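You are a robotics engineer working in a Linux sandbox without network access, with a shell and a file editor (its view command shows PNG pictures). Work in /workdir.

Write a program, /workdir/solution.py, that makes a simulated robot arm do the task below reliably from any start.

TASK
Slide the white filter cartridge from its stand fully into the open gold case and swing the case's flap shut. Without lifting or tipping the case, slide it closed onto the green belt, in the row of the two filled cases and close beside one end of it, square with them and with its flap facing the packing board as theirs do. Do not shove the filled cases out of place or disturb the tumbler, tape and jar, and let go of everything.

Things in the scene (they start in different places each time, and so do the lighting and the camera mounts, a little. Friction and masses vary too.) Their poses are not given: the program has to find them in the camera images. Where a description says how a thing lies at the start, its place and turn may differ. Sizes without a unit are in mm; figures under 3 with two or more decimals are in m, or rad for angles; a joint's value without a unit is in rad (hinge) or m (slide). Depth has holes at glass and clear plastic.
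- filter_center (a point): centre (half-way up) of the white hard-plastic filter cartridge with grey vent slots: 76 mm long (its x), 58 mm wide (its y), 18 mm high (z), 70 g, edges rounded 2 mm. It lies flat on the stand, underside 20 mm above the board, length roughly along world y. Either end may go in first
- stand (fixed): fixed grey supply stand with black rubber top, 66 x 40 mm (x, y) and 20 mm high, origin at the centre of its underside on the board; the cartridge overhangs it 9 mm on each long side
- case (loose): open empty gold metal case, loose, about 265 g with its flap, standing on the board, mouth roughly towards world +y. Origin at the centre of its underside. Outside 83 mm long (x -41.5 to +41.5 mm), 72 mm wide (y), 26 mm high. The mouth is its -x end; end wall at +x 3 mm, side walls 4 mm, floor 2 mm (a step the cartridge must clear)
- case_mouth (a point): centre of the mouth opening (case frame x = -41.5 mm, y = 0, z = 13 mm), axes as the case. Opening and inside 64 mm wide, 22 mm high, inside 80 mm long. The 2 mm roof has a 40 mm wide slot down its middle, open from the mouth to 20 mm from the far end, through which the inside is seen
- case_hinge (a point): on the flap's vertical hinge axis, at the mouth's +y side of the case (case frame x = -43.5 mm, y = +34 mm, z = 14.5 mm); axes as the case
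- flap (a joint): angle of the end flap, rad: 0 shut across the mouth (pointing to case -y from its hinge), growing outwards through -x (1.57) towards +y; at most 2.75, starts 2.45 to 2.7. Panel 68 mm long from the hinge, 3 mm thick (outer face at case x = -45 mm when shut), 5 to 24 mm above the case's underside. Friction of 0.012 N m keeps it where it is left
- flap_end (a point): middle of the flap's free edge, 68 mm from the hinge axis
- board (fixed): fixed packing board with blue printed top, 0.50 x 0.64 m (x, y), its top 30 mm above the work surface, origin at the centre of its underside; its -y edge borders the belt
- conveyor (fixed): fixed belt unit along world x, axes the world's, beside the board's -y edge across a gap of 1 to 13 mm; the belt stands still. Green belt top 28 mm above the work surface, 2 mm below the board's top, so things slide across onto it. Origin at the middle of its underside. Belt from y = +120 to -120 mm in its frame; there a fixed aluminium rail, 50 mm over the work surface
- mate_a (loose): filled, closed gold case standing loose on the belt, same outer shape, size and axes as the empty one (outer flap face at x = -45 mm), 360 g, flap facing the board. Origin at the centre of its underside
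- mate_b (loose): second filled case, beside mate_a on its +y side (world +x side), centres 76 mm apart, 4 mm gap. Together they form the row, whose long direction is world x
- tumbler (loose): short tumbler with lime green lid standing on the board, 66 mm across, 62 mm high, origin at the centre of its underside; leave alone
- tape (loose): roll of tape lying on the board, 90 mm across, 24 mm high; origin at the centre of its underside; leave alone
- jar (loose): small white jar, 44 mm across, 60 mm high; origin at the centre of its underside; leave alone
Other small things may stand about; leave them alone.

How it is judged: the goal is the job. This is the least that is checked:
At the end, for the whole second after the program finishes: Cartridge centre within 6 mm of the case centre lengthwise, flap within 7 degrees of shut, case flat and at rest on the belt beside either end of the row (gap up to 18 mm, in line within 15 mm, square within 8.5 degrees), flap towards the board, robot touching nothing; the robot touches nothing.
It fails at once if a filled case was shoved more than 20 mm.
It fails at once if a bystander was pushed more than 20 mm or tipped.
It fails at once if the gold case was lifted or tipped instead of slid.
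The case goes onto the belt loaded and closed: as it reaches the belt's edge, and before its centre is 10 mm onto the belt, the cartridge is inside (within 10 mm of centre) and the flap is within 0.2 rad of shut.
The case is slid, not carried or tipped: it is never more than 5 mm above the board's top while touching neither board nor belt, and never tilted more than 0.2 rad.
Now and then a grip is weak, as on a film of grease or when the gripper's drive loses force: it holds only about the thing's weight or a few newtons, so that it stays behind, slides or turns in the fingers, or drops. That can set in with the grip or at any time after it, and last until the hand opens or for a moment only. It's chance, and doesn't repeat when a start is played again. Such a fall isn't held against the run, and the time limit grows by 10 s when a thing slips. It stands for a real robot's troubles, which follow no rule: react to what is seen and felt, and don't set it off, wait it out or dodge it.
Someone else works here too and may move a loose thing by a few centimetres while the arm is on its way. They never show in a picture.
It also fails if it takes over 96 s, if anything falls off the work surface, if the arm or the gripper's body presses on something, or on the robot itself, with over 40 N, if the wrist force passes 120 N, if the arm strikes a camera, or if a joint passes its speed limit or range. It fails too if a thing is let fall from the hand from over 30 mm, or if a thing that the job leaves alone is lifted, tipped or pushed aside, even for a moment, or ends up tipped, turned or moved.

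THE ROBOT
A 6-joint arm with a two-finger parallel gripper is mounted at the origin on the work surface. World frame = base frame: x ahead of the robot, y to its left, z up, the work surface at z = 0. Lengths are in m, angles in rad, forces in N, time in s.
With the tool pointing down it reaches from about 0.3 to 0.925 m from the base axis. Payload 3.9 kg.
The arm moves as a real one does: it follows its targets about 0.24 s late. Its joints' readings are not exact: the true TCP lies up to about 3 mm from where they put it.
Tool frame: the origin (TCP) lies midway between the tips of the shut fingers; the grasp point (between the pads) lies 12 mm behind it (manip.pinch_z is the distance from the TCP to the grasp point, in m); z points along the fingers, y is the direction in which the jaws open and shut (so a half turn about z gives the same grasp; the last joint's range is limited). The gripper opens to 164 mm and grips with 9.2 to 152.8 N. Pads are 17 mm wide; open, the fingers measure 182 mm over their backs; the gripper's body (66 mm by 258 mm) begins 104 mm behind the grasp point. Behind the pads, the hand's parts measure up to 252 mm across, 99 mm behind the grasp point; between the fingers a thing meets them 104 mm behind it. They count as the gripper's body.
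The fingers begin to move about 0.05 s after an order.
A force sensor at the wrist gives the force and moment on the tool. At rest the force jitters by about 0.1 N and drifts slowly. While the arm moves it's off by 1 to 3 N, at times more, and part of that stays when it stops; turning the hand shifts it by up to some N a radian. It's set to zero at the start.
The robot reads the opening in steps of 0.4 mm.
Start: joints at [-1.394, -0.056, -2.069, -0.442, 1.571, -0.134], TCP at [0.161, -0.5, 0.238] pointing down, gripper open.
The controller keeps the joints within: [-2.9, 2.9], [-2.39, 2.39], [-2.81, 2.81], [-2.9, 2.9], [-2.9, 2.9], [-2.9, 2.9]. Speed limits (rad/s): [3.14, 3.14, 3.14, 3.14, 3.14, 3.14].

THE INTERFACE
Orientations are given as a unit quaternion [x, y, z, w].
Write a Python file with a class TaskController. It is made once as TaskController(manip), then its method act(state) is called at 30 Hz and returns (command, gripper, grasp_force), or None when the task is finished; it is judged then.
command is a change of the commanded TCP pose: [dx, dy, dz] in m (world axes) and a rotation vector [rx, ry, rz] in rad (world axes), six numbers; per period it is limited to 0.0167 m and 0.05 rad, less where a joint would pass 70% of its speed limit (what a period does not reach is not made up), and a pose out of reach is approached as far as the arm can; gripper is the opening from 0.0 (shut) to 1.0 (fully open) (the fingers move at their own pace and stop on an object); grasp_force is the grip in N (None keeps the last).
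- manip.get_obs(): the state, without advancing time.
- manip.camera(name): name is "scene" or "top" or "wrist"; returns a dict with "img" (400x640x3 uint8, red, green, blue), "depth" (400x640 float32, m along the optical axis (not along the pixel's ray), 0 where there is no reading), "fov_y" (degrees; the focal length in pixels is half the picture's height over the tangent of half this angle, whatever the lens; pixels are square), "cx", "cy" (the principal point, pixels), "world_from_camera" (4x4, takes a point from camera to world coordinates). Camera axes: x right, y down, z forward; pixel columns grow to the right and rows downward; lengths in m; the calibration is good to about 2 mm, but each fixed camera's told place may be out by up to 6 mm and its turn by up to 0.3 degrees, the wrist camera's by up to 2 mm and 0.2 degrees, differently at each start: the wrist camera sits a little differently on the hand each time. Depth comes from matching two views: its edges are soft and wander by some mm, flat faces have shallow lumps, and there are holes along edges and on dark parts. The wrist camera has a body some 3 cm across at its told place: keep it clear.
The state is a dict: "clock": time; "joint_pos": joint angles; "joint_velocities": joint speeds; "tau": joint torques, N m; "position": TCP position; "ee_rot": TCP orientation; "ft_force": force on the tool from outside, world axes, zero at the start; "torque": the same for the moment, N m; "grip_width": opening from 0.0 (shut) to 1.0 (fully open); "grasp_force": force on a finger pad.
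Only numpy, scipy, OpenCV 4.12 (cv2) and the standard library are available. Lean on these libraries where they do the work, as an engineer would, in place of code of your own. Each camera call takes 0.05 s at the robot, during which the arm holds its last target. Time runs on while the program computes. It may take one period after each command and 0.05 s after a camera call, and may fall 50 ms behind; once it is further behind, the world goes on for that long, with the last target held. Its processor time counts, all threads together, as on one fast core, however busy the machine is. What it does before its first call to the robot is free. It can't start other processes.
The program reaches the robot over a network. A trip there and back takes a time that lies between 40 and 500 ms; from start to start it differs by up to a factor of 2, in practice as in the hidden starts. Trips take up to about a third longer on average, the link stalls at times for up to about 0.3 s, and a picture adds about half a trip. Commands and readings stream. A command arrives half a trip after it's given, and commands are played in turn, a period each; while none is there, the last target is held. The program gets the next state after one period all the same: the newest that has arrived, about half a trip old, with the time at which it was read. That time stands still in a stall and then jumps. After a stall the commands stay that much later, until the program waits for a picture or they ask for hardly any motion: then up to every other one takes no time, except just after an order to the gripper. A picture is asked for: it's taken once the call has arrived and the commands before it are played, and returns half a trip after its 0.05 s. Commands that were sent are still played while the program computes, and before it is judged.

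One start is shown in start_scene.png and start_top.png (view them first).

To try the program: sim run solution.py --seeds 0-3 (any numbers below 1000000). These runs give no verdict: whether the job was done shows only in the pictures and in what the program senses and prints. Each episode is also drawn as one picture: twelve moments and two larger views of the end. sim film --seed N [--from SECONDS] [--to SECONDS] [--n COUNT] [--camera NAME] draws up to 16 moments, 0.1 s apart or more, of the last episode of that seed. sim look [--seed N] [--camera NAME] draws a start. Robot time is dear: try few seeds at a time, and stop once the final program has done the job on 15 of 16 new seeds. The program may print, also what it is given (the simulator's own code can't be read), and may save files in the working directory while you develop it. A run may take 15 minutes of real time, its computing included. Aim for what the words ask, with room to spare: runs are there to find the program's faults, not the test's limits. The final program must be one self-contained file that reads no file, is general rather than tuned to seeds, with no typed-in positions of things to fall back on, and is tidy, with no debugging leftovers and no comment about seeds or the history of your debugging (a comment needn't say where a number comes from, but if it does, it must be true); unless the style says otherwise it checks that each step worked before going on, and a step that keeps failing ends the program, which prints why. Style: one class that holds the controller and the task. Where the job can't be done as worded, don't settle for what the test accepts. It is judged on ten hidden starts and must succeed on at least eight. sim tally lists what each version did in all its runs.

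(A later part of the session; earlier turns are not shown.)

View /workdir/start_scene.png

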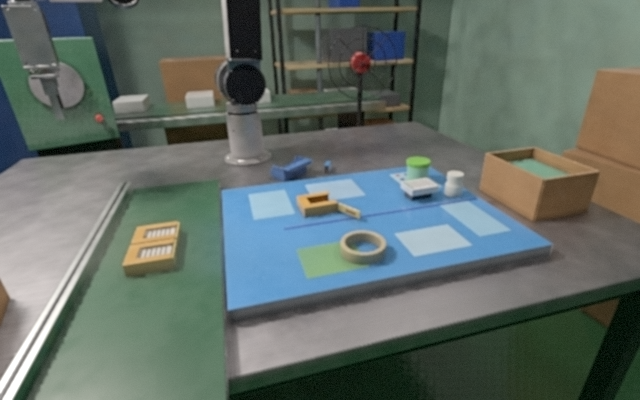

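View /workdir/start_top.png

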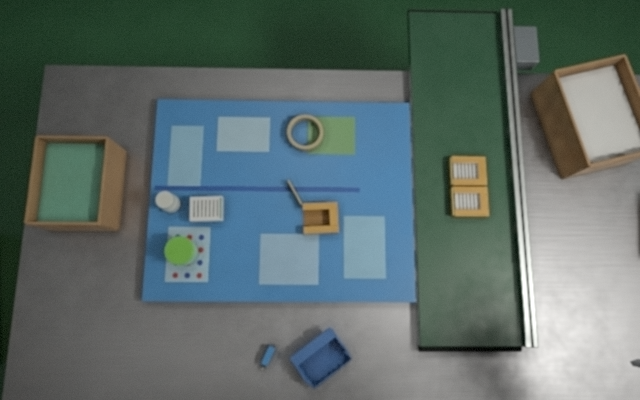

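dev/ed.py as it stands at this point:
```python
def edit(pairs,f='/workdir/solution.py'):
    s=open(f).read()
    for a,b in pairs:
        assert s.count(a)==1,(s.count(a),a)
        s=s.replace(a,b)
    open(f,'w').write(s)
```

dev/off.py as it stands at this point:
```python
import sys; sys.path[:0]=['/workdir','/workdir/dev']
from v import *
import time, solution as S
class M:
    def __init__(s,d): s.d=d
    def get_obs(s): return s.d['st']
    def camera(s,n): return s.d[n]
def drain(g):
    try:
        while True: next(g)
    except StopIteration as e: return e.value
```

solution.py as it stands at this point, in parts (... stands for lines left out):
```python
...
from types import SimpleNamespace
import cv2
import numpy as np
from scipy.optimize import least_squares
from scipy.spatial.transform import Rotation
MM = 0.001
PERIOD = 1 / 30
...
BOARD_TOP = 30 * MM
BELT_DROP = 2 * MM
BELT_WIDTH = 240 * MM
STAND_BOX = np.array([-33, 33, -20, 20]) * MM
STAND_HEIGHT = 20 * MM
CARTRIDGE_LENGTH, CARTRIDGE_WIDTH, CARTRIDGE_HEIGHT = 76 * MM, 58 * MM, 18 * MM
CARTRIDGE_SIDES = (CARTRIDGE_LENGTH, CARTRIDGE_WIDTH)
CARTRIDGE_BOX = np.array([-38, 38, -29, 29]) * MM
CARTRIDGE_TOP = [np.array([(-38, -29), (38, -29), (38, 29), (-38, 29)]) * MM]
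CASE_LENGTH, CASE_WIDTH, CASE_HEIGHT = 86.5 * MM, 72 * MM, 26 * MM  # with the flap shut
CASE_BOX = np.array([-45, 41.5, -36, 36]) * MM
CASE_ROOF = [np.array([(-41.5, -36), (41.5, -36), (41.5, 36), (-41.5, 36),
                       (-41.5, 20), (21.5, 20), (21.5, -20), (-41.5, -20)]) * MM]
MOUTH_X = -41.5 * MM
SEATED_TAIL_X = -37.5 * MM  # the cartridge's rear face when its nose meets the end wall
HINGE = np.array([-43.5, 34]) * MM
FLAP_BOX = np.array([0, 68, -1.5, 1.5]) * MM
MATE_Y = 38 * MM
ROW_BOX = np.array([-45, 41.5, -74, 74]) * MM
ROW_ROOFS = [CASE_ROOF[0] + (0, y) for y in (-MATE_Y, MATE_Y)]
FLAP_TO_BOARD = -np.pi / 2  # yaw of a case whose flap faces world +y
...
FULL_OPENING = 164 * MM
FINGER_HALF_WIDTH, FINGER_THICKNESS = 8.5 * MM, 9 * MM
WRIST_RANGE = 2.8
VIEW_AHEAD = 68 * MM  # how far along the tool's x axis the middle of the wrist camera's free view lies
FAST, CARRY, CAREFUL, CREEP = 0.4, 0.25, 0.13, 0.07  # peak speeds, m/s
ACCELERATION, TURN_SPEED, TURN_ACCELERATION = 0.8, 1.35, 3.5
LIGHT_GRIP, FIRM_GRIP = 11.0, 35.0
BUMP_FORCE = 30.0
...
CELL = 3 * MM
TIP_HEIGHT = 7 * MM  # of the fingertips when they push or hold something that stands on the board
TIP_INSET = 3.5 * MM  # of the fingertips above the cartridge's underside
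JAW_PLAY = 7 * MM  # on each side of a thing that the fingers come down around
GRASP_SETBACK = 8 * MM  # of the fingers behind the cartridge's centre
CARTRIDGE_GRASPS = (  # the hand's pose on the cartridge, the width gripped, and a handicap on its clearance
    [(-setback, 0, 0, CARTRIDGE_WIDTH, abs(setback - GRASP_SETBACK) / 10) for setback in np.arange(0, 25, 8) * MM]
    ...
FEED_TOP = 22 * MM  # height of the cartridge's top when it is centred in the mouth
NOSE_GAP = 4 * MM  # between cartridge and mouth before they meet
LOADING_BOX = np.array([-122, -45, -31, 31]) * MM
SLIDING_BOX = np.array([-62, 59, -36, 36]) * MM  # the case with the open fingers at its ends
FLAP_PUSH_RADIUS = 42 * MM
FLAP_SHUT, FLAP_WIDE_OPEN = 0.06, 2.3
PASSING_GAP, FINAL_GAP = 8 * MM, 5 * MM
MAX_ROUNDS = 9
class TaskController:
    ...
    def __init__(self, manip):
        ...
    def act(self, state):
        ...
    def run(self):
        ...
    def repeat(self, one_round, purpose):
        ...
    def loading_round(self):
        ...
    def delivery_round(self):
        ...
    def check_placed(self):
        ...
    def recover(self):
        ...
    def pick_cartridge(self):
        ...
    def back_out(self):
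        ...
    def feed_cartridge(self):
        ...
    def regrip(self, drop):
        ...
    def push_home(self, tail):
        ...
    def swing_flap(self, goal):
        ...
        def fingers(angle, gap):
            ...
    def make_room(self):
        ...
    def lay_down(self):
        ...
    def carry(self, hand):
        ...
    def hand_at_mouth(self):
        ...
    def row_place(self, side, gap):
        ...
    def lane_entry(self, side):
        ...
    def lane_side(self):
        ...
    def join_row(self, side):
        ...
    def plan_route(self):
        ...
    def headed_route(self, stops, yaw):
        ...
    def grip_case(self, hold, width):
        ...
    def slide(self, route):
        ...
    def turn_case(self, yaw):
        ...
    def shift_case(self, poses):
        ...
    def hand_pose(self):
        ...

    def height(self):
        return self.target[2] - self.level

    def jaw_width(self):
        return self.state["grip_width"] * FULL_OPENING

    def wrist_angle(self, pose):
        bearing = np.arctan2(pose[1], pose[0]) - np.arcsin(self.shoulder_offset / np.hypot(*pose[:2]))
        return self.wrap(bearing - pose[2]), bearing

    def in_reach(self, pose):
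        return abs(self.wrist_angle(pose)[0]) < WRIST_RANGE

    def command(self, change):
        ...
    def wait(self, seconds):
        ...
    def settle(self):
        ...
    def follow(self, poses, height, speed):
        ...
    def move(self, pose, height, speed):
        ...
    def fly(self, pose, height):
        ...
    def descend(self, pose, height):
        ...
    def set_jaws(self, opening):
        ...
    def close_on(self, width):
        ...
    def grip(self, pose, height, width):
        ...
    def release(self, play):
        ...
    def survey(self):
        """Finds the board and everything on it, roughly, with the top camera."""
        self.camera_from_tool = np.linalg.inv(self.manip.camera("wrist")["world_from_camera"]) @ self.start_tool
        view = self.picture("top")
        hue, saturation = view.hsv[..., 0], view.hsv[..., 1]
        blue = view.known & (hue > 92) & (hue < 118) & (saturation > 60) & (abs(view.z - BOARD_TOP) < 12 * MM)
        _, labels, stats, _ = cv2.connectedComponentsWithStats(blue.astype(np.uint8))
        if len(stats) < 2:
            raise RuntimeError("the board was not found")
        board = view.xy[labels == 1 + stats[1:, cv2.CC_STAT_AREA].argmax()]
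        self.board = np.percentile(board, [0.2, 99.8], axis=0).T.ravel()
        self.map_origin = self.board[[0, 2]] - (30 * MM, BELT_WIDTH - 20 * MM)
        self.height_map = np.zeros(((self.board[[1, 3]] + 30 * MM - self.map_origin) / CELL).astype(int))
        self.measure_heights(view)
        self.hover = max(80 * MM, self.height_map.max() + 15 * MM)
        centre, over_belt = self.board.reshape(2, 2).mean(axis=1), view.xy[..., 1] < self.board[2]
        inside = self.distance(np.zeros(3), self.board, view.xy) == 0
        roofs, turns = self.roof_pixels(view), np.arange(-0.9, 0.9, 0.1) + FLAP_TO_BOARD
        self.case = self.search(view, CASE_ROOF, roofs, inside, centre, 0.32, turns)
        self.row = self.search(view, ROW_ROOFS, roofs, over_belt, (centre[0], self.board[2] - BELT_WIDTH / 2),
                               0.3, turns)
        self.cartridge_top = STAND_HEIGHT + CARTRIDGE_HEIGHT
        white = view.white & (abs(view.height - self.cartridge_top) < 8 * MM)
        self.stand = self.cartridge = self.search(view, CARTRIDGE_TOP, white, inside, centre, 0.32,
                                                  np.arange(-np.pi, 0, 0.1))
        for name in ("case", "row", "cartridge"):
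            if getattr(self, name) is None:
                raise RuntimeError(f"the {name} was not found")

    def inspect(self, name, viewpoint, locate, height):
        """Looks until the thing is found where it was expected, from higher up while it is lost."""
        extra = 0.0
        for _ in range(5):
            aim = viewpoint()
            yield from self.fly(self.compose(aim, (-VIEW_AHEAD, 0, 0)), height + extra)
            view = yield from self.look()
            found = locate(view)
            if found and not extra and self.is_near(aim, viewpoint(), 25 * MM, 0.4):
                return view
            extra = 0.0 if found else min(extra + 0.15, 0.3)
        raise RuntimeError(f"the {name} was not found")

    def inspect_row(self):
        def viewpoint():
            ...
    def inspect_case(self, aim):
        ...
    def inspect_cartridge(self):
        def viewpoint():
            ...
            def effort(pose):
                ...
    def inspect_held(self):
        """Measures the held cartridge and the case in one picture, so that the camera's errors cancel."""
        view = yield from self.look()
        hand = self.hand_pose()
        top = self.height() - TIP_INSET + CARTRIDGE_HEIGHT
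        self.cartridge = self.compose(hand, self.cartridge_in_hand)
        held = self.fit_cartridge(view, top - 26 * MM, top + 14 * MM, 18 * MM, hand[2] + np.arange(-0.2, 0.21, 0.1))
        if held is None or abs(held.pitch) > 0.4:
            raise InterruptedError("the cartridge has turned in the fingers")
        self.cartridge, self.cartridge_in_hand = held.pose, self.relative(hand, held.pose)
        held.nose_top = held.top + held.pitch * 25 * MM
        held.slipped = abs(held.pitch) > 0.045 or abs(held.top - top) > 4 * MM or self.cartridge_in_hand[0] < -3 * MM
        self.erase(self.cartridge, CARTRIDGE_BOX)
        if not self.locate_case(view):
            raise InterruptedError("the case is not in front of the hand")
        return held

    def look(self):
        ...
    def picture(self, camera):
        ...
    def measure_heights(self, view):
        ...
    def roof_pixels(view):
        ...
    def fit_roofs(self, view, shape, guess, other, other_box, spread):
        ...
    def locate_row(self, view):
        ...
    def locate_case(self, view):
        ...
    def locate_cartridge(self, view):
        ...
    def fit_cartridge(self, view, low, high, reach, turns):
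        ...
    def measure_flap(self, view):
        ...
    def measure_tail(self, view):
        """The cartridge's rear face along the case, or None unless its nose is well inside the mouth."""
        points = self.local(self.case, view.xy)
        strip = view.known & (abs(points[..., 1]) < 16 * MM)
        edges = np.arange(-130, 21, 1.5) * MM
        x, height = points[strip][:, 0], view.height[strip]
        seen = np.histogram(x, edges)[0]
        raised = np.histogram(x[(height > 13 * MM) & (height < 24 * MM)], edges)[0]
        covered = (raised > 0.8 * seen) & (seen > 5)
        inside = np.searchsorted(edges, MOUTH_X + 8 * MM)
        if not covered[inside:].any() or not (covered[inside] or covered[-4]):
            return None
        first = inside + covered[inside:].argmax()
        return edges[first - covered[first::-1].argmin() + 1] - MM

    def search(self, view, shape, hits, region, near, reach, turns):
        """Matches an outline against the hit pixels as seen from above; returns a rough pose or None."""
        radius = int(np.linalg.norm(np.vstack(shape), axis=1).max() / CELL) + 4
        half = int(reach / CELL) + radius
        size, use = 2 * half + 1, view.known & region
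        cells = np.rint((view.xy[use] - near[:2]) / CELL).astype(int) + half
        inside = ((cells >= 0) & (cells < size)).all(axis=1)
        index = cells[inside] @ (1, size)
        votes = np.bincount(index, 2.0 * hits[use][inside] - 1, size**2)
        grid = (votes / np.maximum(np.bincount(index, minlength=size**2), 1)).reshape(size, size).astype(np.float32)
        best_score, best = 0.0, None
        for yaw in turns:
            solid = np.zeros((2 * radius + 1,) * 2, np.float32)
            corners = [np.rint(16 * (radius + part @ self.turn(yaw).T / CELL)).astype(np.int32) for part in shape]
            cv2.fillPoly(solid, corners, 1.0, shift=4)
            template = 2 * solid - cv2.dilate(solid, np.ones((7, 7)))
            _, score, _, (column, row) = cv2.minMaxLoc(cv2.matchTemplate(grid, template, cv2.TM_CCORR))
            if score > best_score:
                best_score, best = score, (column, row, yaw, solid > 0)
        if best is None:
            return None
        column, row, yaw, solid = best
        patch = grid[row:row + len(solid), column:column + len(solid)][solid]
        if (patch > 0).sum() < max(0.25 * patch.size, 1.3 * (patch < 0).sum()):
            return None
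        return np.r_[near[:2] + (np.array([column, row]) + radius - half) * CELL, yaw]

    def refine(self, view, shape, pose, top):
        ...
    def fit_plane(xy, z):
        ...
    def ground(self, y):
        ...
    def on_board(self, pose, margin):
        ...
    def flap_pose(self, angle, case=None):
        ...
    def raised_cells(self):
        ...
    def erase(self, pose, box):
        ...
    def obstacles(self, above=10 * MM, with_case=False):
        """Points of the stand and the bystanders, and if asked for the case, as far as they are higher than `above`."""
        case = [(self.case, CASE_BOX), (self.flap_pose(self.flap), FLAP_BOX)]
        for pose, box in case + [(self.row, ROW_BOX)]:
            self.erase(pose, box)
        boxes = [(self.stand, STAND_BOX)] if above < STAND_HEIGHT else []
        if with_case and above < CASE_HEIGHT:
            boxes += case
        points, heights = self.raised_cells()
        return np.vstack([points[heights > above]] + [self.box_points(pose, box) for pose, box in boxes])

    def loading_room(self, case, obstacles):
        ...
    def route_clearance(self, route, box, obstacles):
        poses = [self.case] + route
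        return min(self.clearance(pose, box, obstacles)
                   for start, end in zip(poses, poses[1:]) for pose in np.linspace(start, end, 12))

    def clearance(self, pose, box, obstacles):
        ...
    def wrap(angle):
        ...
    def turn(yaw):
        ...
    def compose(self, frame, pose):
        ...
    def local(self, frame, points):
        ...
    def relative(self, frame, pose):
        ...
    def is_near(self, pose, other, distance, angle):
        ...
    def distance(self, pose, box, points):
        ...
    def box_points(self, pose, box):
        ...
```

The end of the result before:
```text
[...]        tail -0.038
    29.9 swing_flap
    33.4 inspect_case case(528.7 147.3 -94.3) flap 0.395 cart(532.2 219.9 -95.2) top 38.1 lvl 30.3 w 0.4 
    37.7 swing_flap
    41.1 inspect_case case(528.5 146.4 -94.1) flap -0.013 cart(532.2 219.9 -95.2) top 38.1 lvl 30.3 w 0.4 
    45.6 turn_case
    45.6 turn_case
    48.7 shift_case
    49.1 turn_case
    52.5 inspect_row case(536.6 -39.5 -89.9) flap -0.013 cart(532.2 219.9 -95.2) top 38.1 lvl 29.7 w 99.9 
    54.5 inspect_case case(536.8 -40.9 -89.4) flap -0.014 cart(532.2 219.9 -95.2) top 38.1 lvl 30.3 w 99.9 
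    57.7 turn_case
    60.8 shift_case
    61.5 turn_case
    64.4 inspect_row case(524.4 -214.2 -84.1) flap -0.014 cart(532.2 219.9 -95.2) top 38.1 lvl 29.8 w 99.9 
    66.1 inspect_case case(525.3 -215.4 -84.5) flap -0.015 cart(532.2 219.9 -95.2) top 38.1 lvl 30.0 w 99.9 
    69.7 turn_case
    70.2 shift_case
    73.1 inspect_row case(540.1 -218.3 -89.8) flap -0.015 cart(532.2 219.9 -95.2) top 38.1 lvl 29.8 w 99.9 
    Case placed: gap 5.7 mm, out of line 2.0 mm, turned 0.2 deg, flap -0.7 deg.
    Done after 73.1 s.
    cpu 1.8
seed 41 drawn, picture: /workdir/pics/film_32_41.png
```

```bash
cd /workdir; python3 - <<'E'
import sys,re; sys.path.insert(0,'dev')
from ed import edit
edit([("        held = self.fit_cartridge(view, top - 26 * MM, top + 14 * MM, 18 * MM, hand[2] + np.arange(-0.2, 0.21, 0.1))\n",
"        turns = hand[2] + np.arange(-0.2, 0.21, 0.1)\n        held = self.fit_cartridge(view, max(top - 26 * MM, 11 * MM), top + 14 * MM, 18 * MM, turns)\n")])
E
python3 - <<'E'
import sys; sys.path.insert(0,'dev')
from off import *
import os
for f in sorted(glob.glob('data/run*'),key=os.path.getmtime):
    log,pics=pickle.load(open(f,'rb'))
    d={'st':log[0][0],'wrist':pics[0][3],'top':pics[1][3]}
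    c=S.TaskController(M(d)); c.survey(); c.settle=lambda:iter(()); out=[]
    for n,st,t,p in pics[2:]:
        if abs(st['grip_width']*.164-.058)<.002 and st['grasp_force']>5 and t[2]<.045:
            d['wrist']=p; c.state=st; c.target=t; c.cartridge_in_hand=np.array([.008,0,0]); c.case=c.compose(c.hand_pose(),(.09,0,0))
            h=drain(c.inspect_held()); out.append((c.cartridge_in_hand*(1e3,1e3,57.3)).round(1))
    print(*out)
E
cat -n solution.py | sed -n 1,420p; awk 'length>120' solution.py
```

```text
[10.4  0.1  0.5]
[ 9.4 -0.5  0.4]
[ 9.4 -1.4  0. ]
[ 9.6 -1.2  0.4]
[ 9.5 -0.8 -0.3]
[ 9.4 -1.6 -0. ]
[ 9.6 -1.5  0.5]
[ 9.6 -0.9  0.2] [ 9.3 -1.2  0.5]
[10.  -1.7  0.3]
[ 9.6  0.3 -0.1]
[ 8.9 -0.7  0.1]
[ 9.7 -1.3  0.1]
[ 7.  -1.1  0.1]

[10.9 -1.1  0. ] [10.5 -1.7  0.1]

[ 9.6 -1.   0.3] [ 9.5 -1.   0.4]
[11.  -0.3  0.4]
[ 9.2 -0.8  0.3]
[9.5 0.1 0.7]
[ 9.3 -1.4  0.8]
     1	"""Loads a filter cartridge into its case, shuts the flap and slides the case into the row on the belt.
     2	
     3	The top camera gives a first survey; everything the hand acts on is then measured from close by with
     4	the wrist camera. Each phase is a loop of rounds: look, do the one step that is still missing, look again.
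     5	
     6	A pose is an array [x, y, yaw] on the board's plane and a height is measured from the board's top.
     7	A box is (x_min, x_max, y_min, y_max) in the frame of a pose. The hand always points down.
     8	"""
     9	from types import SimpleNamespace
    10	
    11	import cv2
    12	import numpy as np
    13	from scipy.optimize import least_squares
    14	from scipy.spatial.transform import Rotation
    15	
    16	MM = 0.001
    17	PERIOD = 1 / 30
    18	
    19	# The things
    20	BOARD_TOP = 30 * MM
    21	BELT_DROP = 2 * MM
    22	BELT_WIDTH = 240 * MM
    23	STAND_BOX = np.array([-33, 33, -20, 20]) * MM
    24	STAND_HEIGHT = 20 * MM
    25	CARTRIDGE_LENGTH, CARTRIDGE_WIDTH, CARTRIDGE_HEIGHT = 76 * MM, 58 * MM, 18 * MM
    26	CARTRIDGE_SIDES = (CARTRIDGE_LENGTH, CARTRIDGE_WIDTH)
    27	CARTRIDGE_BOX = np.array([-38, 38, -29, 29]) * MM
    28	CARTRIDGE_TOP = [np.array([(-38, -29), (38, -29), (38, 29), (-38, 29)]) * MM]
    29	CASE_LENGTH, CASE_WIDTH, CASE_HEIGHT = 86.5 * MM, 72 * MM, 26 * MM  # with the flap shut
    30	CASE_BOX = np.array([-45, 41.5, -36, 36]) * MM
    31	CASE_ROOF = [np.array([(-41.5, -36), (41.5, -36), (41.5, 36), (-41.5, 36),
    32	                       (-41.5, 20), (21.5, 20), (21.5, -20), (-41.5, -20)]) * MM]
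    33	MOUTH_X = -41.5 * MM
    34	SEATED_TAIL_X = -37.5 * MM  # the cartridge's rear face when its nose meets the end wall
    35	HINGE = np.array([-43.5, 34]) * MM
    36	FLAP_BOX = np.array([0, 68, -1.5, 1.5]) * MM
    37	MATE_Y = 38 * MM
    38	ROW_BOX = np.array([-45, 41.5, -74, 74]) * MM
    39	ROW_ROOFS = [CASE_ROOF[0] + (0, y) for y in (-MATE_Y, MATE_Y)]
    40	FLAP_TO_BOARD = -np.pi / 2  # yaw of a case whose flap faces world +y
    41	
    42	# The robot
    43	FULL_OPENING = 164 * MM
    44	FINGER_HALF_WIDTH, FINGER_THICKNESS = 8.5 * MM, 9 * MM
    45	WRIST_RANGE = 2.8
    46	VIEW_AHEAD = 68 * MM  # how far along the tool's x axis the middle of the wrist camera's free view lies
    47	FAST, CARRY, CAREFUL, CREEP = 0.4, 0.25, 0.13, 0.07  # peak speeds, m/s
    48	ACCELERATION, TURN_SPEED, TURN_ACCELERATION = 0.8, 1.35, 3.5
    49	LIGHT_GRIP, FIRM_GRIP = 11.0, 35.0
    50	BUMP_FORCE = 30.0
    51	
    52	# The method
    53	CELL = 3 * MM
    54	TIP_HEIGHT = 7 * MM  # of the fingertips when they push or hold something that stands on the board
    55	TIP_INSET = 3.5 * MM  # of the fingertips above the cartridge's underside
    56	JAW_PLAY = 7 * MM  # on each side of a thing that the fingers come down around
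    57	GRASP_SETBACK = 8 * MM  # of the fingers behind the cartridge's centre
    58	CARTRIDGE_GRASPS = (  # the hand's pose on the cartridge, the width gripped, and a handicap on its clearance
    59	    [(-setback, 0, 0, CARTRIDGE_WIDTH, abs(setback - GRASP_SETBACK) / 10) for setback in np.arange(0, 25, 8) * MM]
    60	    + [(0, y, turn, CARTRIDGE_LENGTH, 5 * MM) for y in (0, -14 * MM, 14 * MM) for turn in (-np.pi / 2, np.pi / 2)])
    61	FEED_TOP = 22 * MM  # height of the cartridge's top when it is centred in the mouth
    62	NOSE_GAP = 4 * MM  # between cartridge and mouth before they meet
    63	LOADING_BOX = np.array([-122, -45, -31, 31]) * MM
    64	SLIDING_BOX = np.array([-62, 59, -36, 36]) * MM  # the case with the open fingers at its ends
    65	FLAP_PUSH_RADIUS = 42 * MM
    66	FLAP_SHUT, FLAP_WIDE_OPEN = 0.06, 2.3
    67	PASSING_GAP, FINAL_GAP = 8 * MM, 5 * MM
    68	MAX_ROUNDS = 9
    69	
    70	
    71	class TaskController:
    72	    """Steps are generators of arm commands. InterruptedError abandons a round, RuntimeError the task."""
    73	
    74	    def __init__(self, manip):
    75	        self.manip = manip
    76	        self.state = manip.get_obs()
    77	        position, rotation = self.state["position"], Rotation.from_quat(self.state["ee_rot"])
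    78	        tool_x = rotation.apply([1, 0, 0])
    79	        self.target = np.r_[position, np.arctan2(tool_x[1], tool_x[0])]  # commanded x, y, z, yaw
    80	        self.shoulder_offset = position[:2] @ self.turn(self.state["joint_pos"][0])[:, 1]
    81	        self.start_tool = np.eye(4)
    82	        self.start_tool[:3] = np.c_[rotation.as_matrix(), position]
    83	        self.opening, self.grip_force = FULL_OPENING, FIRM_GRIP
    84	        self.held_width = None  # of the thing in the grip
    85	        self.level = BOARD_TOP  # z of the board's top as the arm measures it nearby
    86	        self.camera_from_tool = self.board = self.hover = self.map_origin = self.height_map = None
    87	        self.stand = self.row = self.case = self.flap = self.hand_on_case = None
    88	        self.cartridge = self.cartridge_top = self.cartridge_in_hand = None
    89	        self.plan = self.run()
    90	
    91	    def act(self, state):
    92	        self.state = state
    93	        try:
    94	            return next(self.plan), self.opening / FULL_OPENING, self.grip_force
    95	        except StopIteration:
    96	            print(f"Done after {state['clock']:.1f} s.")
    97	        except (RuntimeError, InterruptedError) as reason:
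    98	            print(f"Gave up after {state['clock']:.1f} s: {reason}.")
    99	        return None
   100	
   101	    # ------------------------------------------------------------------ the task
   102	
   103	    def run(self):
   104	        self.survey()
   105	        yield from self.inspect_row()
   106	        yield from self.repeat(self.loading_round, "load the case")
   107	        yield from self.repeat(self.delivery_round, "put the shut case in the row")
   108	
   109	    def repeat(self, one_round, purpose):
   110	        trouble = None
   111	        for _ in range(MAX_ROUNDS):
   112	            try:
   113	                if trouble:
   114	                    yield from self.recover()
   115	                trouble = None
   116	                if (yield from one_round()):
   117	                    return
   118	            except InterruptedError as reason:
   119	                trouble = reason
   120	                print(f"At {self.state['clock']:.1f} s {reason}.")
   121	        yield from self.recover()
   122	        raise RuntimeError(f"could not {purpose}: {trouble or 'the steps did not have their effect'}")
   123	
   124	    def loading_round(self):
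   125	        """Returns True once the cartridge has been seen fully inside the case and the flap swung to."""
   126	        self.opening = 0.0
   127	        view = yield from self.inspect_case((-36 * MM, 0, 0))
   128	        tail = self.measure_tail(view)
   129	        if tail is not None and tail > SEATED_TAIL_X - 2 * MM:
   130	            yield from self.swing_flap(0.0)
   131	            return True
   132	        if tail is not None:
   133	            yield from self.push_home(tail)
   134	            return False
   135	        yield from self.inspect_cartridge()
   136	        if self.loading_room(self.case, self.obstacles()) < 0:
   137	            yield from self.make_room()
   138	        elif self.flap < FLAP_WIDE_OPEN:
   139	            yield from self.swing_flap(FLAP_WIDE_OPEN + 0.25)
   140	        else:
   141	            yield from self.pick_cartridge()
   142	            yield from self.feed_cartridge() if self.held_width == CARTRIDGE_WIDTH else self.lay_down()
   143	        return False
   144	
   145	    def delivery_round(self):
   146	        """Returns True once the case is seen shut and in its place in the row."""
   147	        if self.lane_side():
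   148	            view = yield from self.inspect_row()
   149	            if self.locate_case(view) and self.check_placed():
   150	                return True
   151	        yield from self.inspect_case((0, 5 * MM, np.pi / 2))
   152	        if self.check_placed():
   153	            return True
   154	        if self.flap > FLAP_SHUT:
   155	            yield from self.swing_flap(0.0)
   156	            return False
   157	        side = self.lane_side()
   158	        route = None if side else self.plan_route()
   159	        yield from self.grip_case((CASE_BOX[:2].mean(), 0, np.pi / 2), CASE_LENGTH)
   160	        yield from self.join_row(side) if side else self.slide(route)
   161	        yield from self.release(JAW_PLAY)
   162	        return False
   163	
   164	    def check_placed(self):
   165	        side = self.lane_side()
   166	        along, across, skew = self.relative(self.row_place(side, FINAL_GAP), self.case)
   167	        placed = side and abs(along) < 6 * MM and abs(across) < 4 * MM and abs(skew) < 0.05 and self.flap < FLAP_SHUT
   168	        if placed:
   169	            print(f"Case placed: gap {(FINAL_GAP + side * across) / MM:.1f} mm, out of line {along / MM:.1f} mm, "
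   170	                  f"turned {np.degrees(skew):.1f} deg, flap {np.degrees(self.flap):.1f} deg.")
   171	        return placed
   172	
   173	    def recover(self):
   174	        """Lets go of whatever is still in the hand without dropping it, and gets clear."""
   175	        if self.held_width in CARTRIDGE_SIDES:
   176	            yield from self.lay_down()
   177	        else:
   178	            yield from self.release(4 * MM)
   179	
   180	    # ------------------------------------------------------------------ loading
   181	
   182	    def pick_cartridge(self):
   183	        """Grips the cartridge across its width or, if that is blocked, end to end."""
   184	        tip_height = max(self.cartridge_top - CARTRIDGE_HEIGHT, 0) + TIP_INSET
   185	        obstacles = self.obstacles(tip_height - 2 * MM, with_case=True)
   186	        obstacles = obstacles[self.distance(self.cartridge, CARTRIDGE_BOX, obstacles) > 0]
   187	        options = []
   188	        for *hold, width, handicap in CARTRIDGE_GRASPS:
   189	            hand, reach = self.compose(self.cartridge, hold), width / 2 + JAW_PLAY + FINGER_THICKNESS
   190	            room = self.clearance(hand, (-FINGER_HALF_WIDTH, FINGER_HALF_WIDTH, -reach, reach), obstacles)
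   191	            if room > 2 * MM and self.in_reach(hand):
   192	                options.append((min(room, 8 * MM) - handicap, hand, width))
   193	        if not options:
   194	            raise RuntimeError("there is no room for the fingers beside the cartridge")
   195	        _, hand, width = max(options, key=lambda option: option[0])
   196	        self.cartridge_in_hand = self.relative(hand, self.cartridge)
   197	        yield from self.grip(hand, tip_height, width)
   198	        yield from self.back_out()
   199	
   200	    def back_out(self):
   201	        """Draws the held cartridge out from under the roof, where lifting it would lift the case."""
   202	        hand = self.hand_pose()
   203	        x, y = self.local(self.case, self.box_points(self.compose(hand, self.cartridge_in_hand), CARTRIDGE_BOX)).T
   204	        depth = x[(abs(y) < CARTRIDGE_WIDTH / 2) & (x < CASE_BOX[1])].max(initial=-np.inf) - MOUTH_X
   205	        if depth > -2 * MM and self.height() < CARTRIDGE_HEIGHT:
   206	            hand[:2] -= self.turn(self.case[2]) @ (depth + NOSE_GAP, 0)
   207	            yield from self.move(hand, self.height(), CREEP)
   208	
   209	    def feed_cartridge(self):
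   210	        """Carries the cartridge to the mouth, lines it up by sight and slides its nose in."""
   211	        for _ in range(3):
   212	            yield from self.carry(self.hand_at_mouth())
   213	            held = yield from self.inspect_held()
   214	            if self.is_near(self.hand_pose(), self.hand_at_mouth(), 10 * MM, 0.15):
   215	                break
   216	        else:
   217	            raise InterruptedError("the case did not stay in place")
   218	        if self.loading_room(self.case, self.obstacles()) < -2 * MM or self.flap < FLAP_WIDE_OPEN:
   219	            raise InterruptedError("the way into the mouth is blocked")
   220	        yield from self.move(self.hand_at_mouth(), self.height(), CAREFUL)
   221	        for _ in range(4):
   222	            if held.slipped:
   223	                yield from self.regrip(held.top - CARTRIDGE_HEIGHT)
   224	                height = TIP_INSET + FEED_TOP - CARTRIDGE_HEIGHT
   225	            else:
   226	                height = self.height() + FEED_TOP - held.nose_top
   227	            yield from self.move(self.hand_at_mouth(), height, CAREFUL)
   228	            held = yield from self.inspect_held()
   229	            _, across, skew = self.relative(self.hand_at_mouth(), self.hand_pose())
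   230	            if not held.slipped and abs(across) < MM and abs(skew) < 0.03 and abs(held.nose_top - FEED_TOP) < 0.7 * MM:
   231	                break
   232	        else:
   233	            raise InterruptedError("the cartridge would not line up with the mouth")
   234	        hand = self.hand_at_mouth()
   235	        stroke = MOUTH_X - 23 * MM - self.relative(self.case, hand)[0]  # the fingers stop short of the flap
   236	        yield from self.move(self.compose(hand, (stroke, 0, 0)), self.height(), CREEP)
   237	        yield from self.release(4 * MM)
   238	
   239	    def regrip(self, drop):
   240	        """Sets a cartridge that has slipped in the fingers down on the board and takes it afresh."""
   241	        print(f"At {self.state['clock']:.1f} s the cartridge has shifted in the fingers.")
   242	        self.grip_force = LIGHT_GRIP
   243	        yield from self.move(self.hand_at_mouth(), max(self.height() - drop + MM, TIP_INSET), CREEP)
   244	        self.held_width = None
   245	        yield from self.set_jaws(CARTRIDGE_WIDTH + 8 * MM)
   246	        self.cartridge_in_hand = np.r_[GRASP_SETBACK, self.cartridge_in_hand[1:]]
   247	        yield from self.move(self.hand_at_mouth(), TIP_INSET, CREEP)
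   248	        yield from self.close_on(CARTRIDGE_WIDTH)
   249	
   250	    def push_home(self, tail):
   251	        """Pushes the cartridge with the shut fingers until it meets the end wall."""
   252	        yield from self.set_jaws(0)
   253	        yield from self.descend(self.compose(self.case, (tail - FINGER_HALF_WIDTH - 6 * MM, 0, 0)), TIP_HEIGHT)
   254	        end = self.compose(self.case, (SEATED_TAIL_X - FINGER_HALF_WIDTH + 1.5 * MM, 0, 0))
   255	        yield from self.move(end, TIP_HEIGHT, CREEP)
   256	        yield from self.move(self.compose(end, (-12 * MM, 0, 0)), TIP_HEIGHT, CAREFUL)
   257	
   258	    def swing_flap(self, goal):
   259	        """Pushes the flap round its hinge with the shut fingers."""
   260	        side = np.sign(self.flap - goal)
   261	
   262	        def fingers(angle, gap):
   263	            reach = FINGER_HALF_WIDTH * (abs(np.cos(angle)) + abs(np.sin(angle))) + FLAP_BOX[3]
   264	            point = self.compose(self.flap_pose(angle), (FLAP_PUSH_RADIUS, -side * (reach + gap), 0))
   265	            return np.r_[point[:2], self.case[2]]
   266	
   267	        start, tips = fingers(self.flap, 7 * MM), np.array([-1, 1, -1, 1]) * FINGER_THICKNESS
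   268	        if self.clearance(start, tips, self.obstacles()) < 2 * MM:
   269	            raise RuntimeError("there is no room for the fingers beside the flap")
   270	        height = TIP_HEIGHT + 2 * MM
   271	        yield from self.set_jaws(0)
   272	        yield from self.descend(start, height)
   273	        arc = [fingers(angle, 0) for angle in np.linspace(self.flap, goal, 30)]
   274	        yield from self.follow(arc + [fingers(goal, -1.5 * MM)], height, CAREFUL * 0.7)
   275	        yield from self.move(fingers(goal, 6 * MM), height, CAREFUL)
   276	        self.flap = goal
   277	
   278	    def make_room(self):
   279	        """Slides the open case to the nearest place where it can be loaded and shut."""
   280	        obstacles, footprint = self.obstacles(), np.array([-45, 42, -52, 52]) * MM
   281	        choices = np.mgrid[-0.75:0.76:0.15, -0.09:0.091:0.015].reshape(2, -1).T
   282	        for turn, shift in sorted(choices, key=lambda choice: np.hypot(*choice * (0.08, 1))):
   283	            turned = self.case + (0, 0, turn)
   284	            route = [turned, self.compose(turned, (0, shift, 0))]
   285	            if (self.on_board(route[-1], 60 * MM) and abs(self.wrap(turned[2] - FLAP_TO_BOARD)) < 1.2
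   286	                    and self.loading_room(route[-1], obstacles) > 8 * MM
   287	                    and self.route_clearance(route, footprint, obstacles) > 5 * MM):
   288	                break
   289	        else:
   290	            raise RuntimeError("there is no room to load the case")
   291	        yield from self.inspect_case((0, 0, 0))
   292	        yield from self.grip_case((0, 0, 0), CASE_WIDTH)
   293	        yield from self.slide(route)
   294	        yield from self.release(JAW_PLAY)
   295	
   296	    def lay_down(self):
   297	        """Lays the cartridge on a free spot of the board, drawing it back so that it comes to lie flat."""
   298	        yield from self.back_out()
   299	        hand, obstacles = self.hand_pose(), self.obstacles(with_case=True)
   300	        shifts = np.mgrid[-0.3:0.31:0.02, -0.3:0.31:0.02, 0:1].reshape(3, -1).T
   301	        spots = (hand + shift for shift in sorted(shifts, key=np.linalg.norm))
   302	        area = np.array([-60, 70, -50, 50]) * MM
   303	        spot = next((spot for spot in spots if self.on_board(spot, 70 * MM) and self.in_reach(spot)
   304	                     and self.clearance(spot, area, obstacles) > 15 * MM), None)
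   305	        if spot is None:
   306	            raise RuntimeError("there is no free spot to lay the cartridge down")
   307	        yield from self.fly(self.compose(spot, (20 * MM, 0, 0)), self.hover)
   308	        self.grip_force = LIGHT_GRIP
   309	        yield from self.move(self.hand_pose(), 45 * MM, CAREFUL)
   310	        yield from self.move(spot, TIP_HEIGHT + 3 * MM, CREEP)
   311	        self.cartridge = self.compose(spot, self.cartridge_in_hand)
   312	        yield from self.release(JAW_PLAY)
   313	
   314	    def carry(self, hand):
   315	        """Takes the held cartridge to a pose, no higher than the things near the way require."""
   316	        points, heights = self.raised_cells()
   317	        way = np.linspace(self.hand_pose(), hand, 12)[:, None, :2]
   318	        near = np.linalg.norm(points - way, axis=2).min(axis=0) < 85 * MM
   319	        height = max(heights[near].max(initial=CASE_HEIGHT) + 24 * MM, self.height())
   320	        yield from self.move(self.hand_pose(), height, CAREFUL)
   321	        yield from self.move(hand, height, CARRY)
   322	
   323	    def hand_at_mouth(self):
   324	        """The pose of the hand that puts the held cartridge's nose just in front of the mouth."""
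   325	        cartridge = self.compose(self.case, (MOUTH_X - NOSE_GAP - CARTRIDGE_LENGTH / 2, 0, 0))
   326	        return self.compose(cartridge, self.relative(self.cartridge_in_hand, np.zeros(3)))
   327	
   328	    # ------------------------------------------------------------------ sliding the case
   329	
   330	    def row_place(self, side, gap):
   331	        return self.compose(self.row, (0, side * (MATE_Y + CASE_WIDTH + gap), 0))
   332	
   333	    def lane_entry(self, side):
   334	        """The last pose on the board of a case on its straight way to one end of the row."""
   335	        lane = self.row_place(side, PASSING_GAP)
   336	        return self.compose(lane, (lane[1] - self.board[2] - 60 * MM, 0, 0))
   337	
   338	    def lane_side(self):
   339	        """The end of the row (-1 or 1) that the case is lined up with or already beside, else 0."""
   340	        for side in (-1, 1):
   341	            along, across, skew = self.relative(self.lane_entry(side), self.case)
   342	            lined_up = along > -20 * MM and abs(across) < 10 * MM and abs(skew) < 0.15
   343	            if lined_up or (self.case[1] < self.board[2] and abs(across) < 50 * MM):
   344	                return side
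   345	        return 0
   346	
   347	    def join_row(self, side):
   348	        """Slides the gripped case down its lane, closing the gap only once it is past the row's corner."""
   349	        place = self.row_place(side, FINAL_GAP)
   350	        gate = self.compose(self.row_place(side, PASSING_GAP), (-CASE_LENGTH - 5 * MM, 0, 0))
   351	        yield from self.turn_case(place[2])
   352	        yield from self.shift_case([gate, place] if self.relative(gate, self.case)[0] < -5 * MM else [place])
   353	
   354	    def plan_route(self):
   355	        """The easiest free route that lines the case up with an end of the row."""
   356	        obstacles, options = self.obstacles(), []
   357	        for side in (-1, 1):
   358	            lane, entry = self.row_place(side, PASSING_GAP), self.lane_entry(side)
   359	            if not self.on_board(entry, 42 * MM):
   360	                continue
   361	            for stops in ([entry[:2]], [np.r_[self.case[0], entry[1]], entry[:2]]):
   362	                route = self.headed_route(stops, entry[2])
   363	                room = self.route_clearance(route + [lane], SLIDING_BOX, obstacles)
   364	                effort = np.linalg.norm(np.diff([self.case] + route, axis=0) * (1, 1, 0.1), axis=1).sum()
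   365	                if room > 3 * MM:
   366	                    options.append((effort + 20 * max(30 * MM - room, 0), route))
   367	        if not options:
   368	            raise RuntimeError("there is no free way to either end of the row")
   369	        return min(options, key=lambda option: option[0])[1]
   370	
   371	    def headed_route(self, stops, yaw):
   372	        """Poses that turn the case on the spot and take it lengthwise from stop to stop, ending at a yaw."""
   373	        route, start = [], self.case[:2]
   374	        for stop in stops:
   375	            direction = np.arctan2(*(stop - start)[::-1])
   376	            heading = yaw + np.arctan(np.tan(direction - yaw))
   377	            if np.linalg.norm(stop - start) > 5 * MM:
   378	                route += [np.r_[start, heading], np.r_[stop, heading]]
   379	                start = stop
   380	        return route + [np.r_[start, yaw]]
   381	
   382	    def grip_case(self, hold, width):
   383	        self.hand_on_case = hold
   384	        yield from self.grip(self.compose(self.case, hold), TIP_HEIGHT + self.ground(self.case[1]), width)
   385	
   386	    def slide(self, route):
   387	        for pose in route:
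   388	            yield from self.turn_case(pose[2])
   389	            if np.linalg.norm(pose[:2] - self.case[:2]) > 5 * MM:
   390	                yield from self.shift_case([pose])
   391	
   392	    def turn_case(self, yaw):
   393	        self.case = np.r_[self.case[:2], yaw]
   394	        yield from self.move(np.r_[self.target[:2], yaw + self.hand_on_case[2]], self.height(), CAREFUL)
   395	
   396	    def shift_case(self, poses):
   397	        """Slides the gripped case through poses. Along the jaws' axis it is pushed between slack jaws:
   398	        that way only its weight bears on the surface, and it steps down onto the belt by itself."""
   399	        hands, width = [self.compose(pose, self.hand_on_case) for pose in poses], self.held_width
   400	        sideways, ahead, _ = np.abs(self.relative(self.hand_pose(), hands[0]))
   401	        height = self.height() + self.ground(poses[-1][1]) - self.ground(self.case[1])
   402	        self.case = poses[-1]
   403	        if sideways < 0.2 * ahead:
   404	            self.held_width = None
   405	            yield from self.set_jaws(self.jaw_width() + 2.5 * MM)
   406	            yield from self.follow(hands, height, CAREFUL)
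   407	            yield from self.close_on(width)
   408	        else:
   409	            yield from self.follow(hands, height, CREEP)
   410	
   411	    # ------------------------------------------------------------------ arm and gripper
   412	
   413	    def hand_pose(self):
   414	        return self.target[[0, 1, 3]]
   415	
   416	    def height(self):
   417	        return self.target[2] - self.level
   418	
   419	    def jaw_width(self):
   420	        return self.state["grip_width"] * FULL_OPENING
```

```bash
cd /workdir; python3 - <<'E'
import sys,re; sys.path.insert(0,'dev')
from ed import edit
s=open('solution.py').read()
def between(a,b): i=s.index(a); return s[i:s.index(b,i)]
edit([
("""        if tail is not None:
            yield from self.push_home(tail)
            return False
""","""        if tail is not None:
            behind = self.compose(self.case, (tail - FINGER_HALF_WIDTH - 6 * MM, 0, 0))
            if self.clearance(behind, SHUT_FINGERS_BOX, self.obstacles()) > MM:
                yield from self.push_home(behind)
                return False
"""),
("def push_home(self, tail):","def push_home(self, start):"),
("self.descend(self.compose(self.case, (tail - FINGER_HALF_WIDTH - 6 * MM, 0, 0)), TIP_HEIGHT)","self.descend(start, TIP_HEIGHT)"),
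("""        start, tips = fingers(self.flap, 7 * MM), np.array([-1, 1, -1, 1]) * FINGER_THICKNESS
        if self.clearance(start, tips, self.obstacles()) < 2 * MM:""","""        start = fingers(self.flap, 7 * MM)
        if self.clearance(start, SHUT_FINGERS_BOX, self.obstacles()) < 2 * MM:"""),
("WRIST_RANGE = 2.8\n","SHUT_FINGERS_BOX = np.array([-8.5, 8.5, -9, 9]) * MM\nWRIST_RANGE = 2.8\n"),
("""        for name in ("case", "row", "cartridge"):
            if getattr(self, name) is None:
                raise RuntimeError(f"the {name} was not found")
""","""        for name, pose, box in (("case", self.case, CASE_BOX), ("row", self.row, ROW_BOX),
                                ("cartridge", self.cartridge, CARTRIDGE_BOX)):
            if pose is None:
                raise RuntimeError(f"the {name} was not found")
            self.erase(pose, box)
"""),
(between("        inside = np.searchsorted(edges","    def search"),"""        inside = np.searchsorted(edges, MOUTH_X + 8 * MM)
        if not covered[inside]:
            return None
        return edges[np.flatnonzero(~covered[:inside]).max(initial=0) + 1] - MM  # the soft edge shortens it

"""),
("""        poses = [self.case] + route
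        return min(self.clearance(pose, box, obstacles)
""",'''        """The clearance of a box around the case, and of its flap, along a route."""
        poses = [self.case] + route
        return min(min(self.clearance(pose, box, obstacles),
                       self.clearance(self.flap_pose(self.flap, pose), FLAP_BOX, obstacles))
'''),
("self.route_clearance(route, footprint, obstacles) > 5 * MM","self.route_clearance(route, footprint, obstacles) > 3 * MM"),
("min(extra + 0.15, 0.3)","min(extra + 0.125, 0.25)"),
("""            self.erase(pose, box)
        boxes =""","""            self.erase(pose, box)
        boxes ="""),
("""        for pose, box in case + [(self.row, ROW_BOX)]:""","""        for pose, box in case + [(self.row, ROW_BOX + np.array([-4, 4, -4, 4]) * MM)]:"""),
("LIGHT_GRIP, FIRM_GRIP = 11.0, 35.0\nBUMP_FORCE = 30.0","LIGHT_GRIP, FIRM_GRIP, BUMP_FORCE = 11.0, 35.0, 30.0"),
("LOADING_BOX = np.array([-122, -45, -31, 31]) * MM","LOADING_BOX = np.array([-122, -45, -31, 31]) * MM  # the cartridge in front of the mouth"),
("PASSING_GAP, FINAL_GAP = 8 * MM, 5 * MM","PASSING_GAP, FINAL_GAP = 8 * MM, 5 * MM  # between the case and its neighbour in the row"),
("    def wrist_angle(self, pose):\n",'    def wrist_angle(self, pose):\n        """The angles of the last joint and of the first one with the hand at a pose."""\n'),
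('''        """Points of the stand and the bystanders, and if asked for the case, as far as they are higher than `above`."""''','''        """Points higher than `above` of the stand, the bystanders and, if asked for, the case."""'''),
])
E
awk 'length>120' solution.py; md5sum solution.py; sim run solution.py --seeds 100-103
```

```text
cd48a74b06464ac34cb31a5a11b32dfe  solution.py
seed 100: ran (57.48 s, 0.05 s of it while the program computed)
  peaks (forces smoothed over 0.04 s; joint_speed as a share of its limit): {'wrist_N': 3.96, 'joint_speed': 0.53}
  printed:
    Case placed: gap 3.8 mm, out of line 0.7 mm, turned 0.1 deg, flap -0.6 deg.
    Done after 56.0 s.
seed 101: ran (59.53 s, 0.07 s of it while the program computed)
  peaks (forces smoothed over 0.04 s; joint_speed as a share of its limit): {'wrist_N': 4.68, 'joint_speed': 0.45}
  printed:
    Case placed: gap 5.2 mm, out of line 1.7 mm, turned 0.3 deg, flap -0.4 deg.
    Done after 58.0 s.
seed 102: ran (71.43 s, 0.07 s of it while the program computed)
  peaks (forces smoothed over 0.04 s; joint_speed as a share of its limit): {'wrist_N': 3.98, 'joint_speed': 0.58}; upsets: ['case was moved 26 mm at 3.8 s']
  printed:
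    Case placed: gap 4.3 mm, out of line 1.0 mm, turned -0.3 deg, flap -0.4 deg.
    Done after 69.9 s.
seed 103: ran (61.11 s, 0.06 s of it while the program computed)
  peaks (forces smoothed over 0.04 s; joint_speed as a share of its limit): {'wrist_N': 3.27, 'joint_speed': 0.52}; upsets: ['case was moved 18 mm at 2.8 s']
  printed:
    Case placed: gap 4.8 mm, out of line 2.4 mm, turned -0.2 deg, flap -0.6 deg.
    Done after 59.5 s.
seed 100 drawn, picture: /workdir/pics/film_36_100.png
seed 101 drawn, picture: /workdir/pics/film_36_101.png
seed 102 drawn, picture: /workdir/pics/film_36_102.png
seed 103 drawn, picture: /workdir/pics/film_36_103.png
4 run
```

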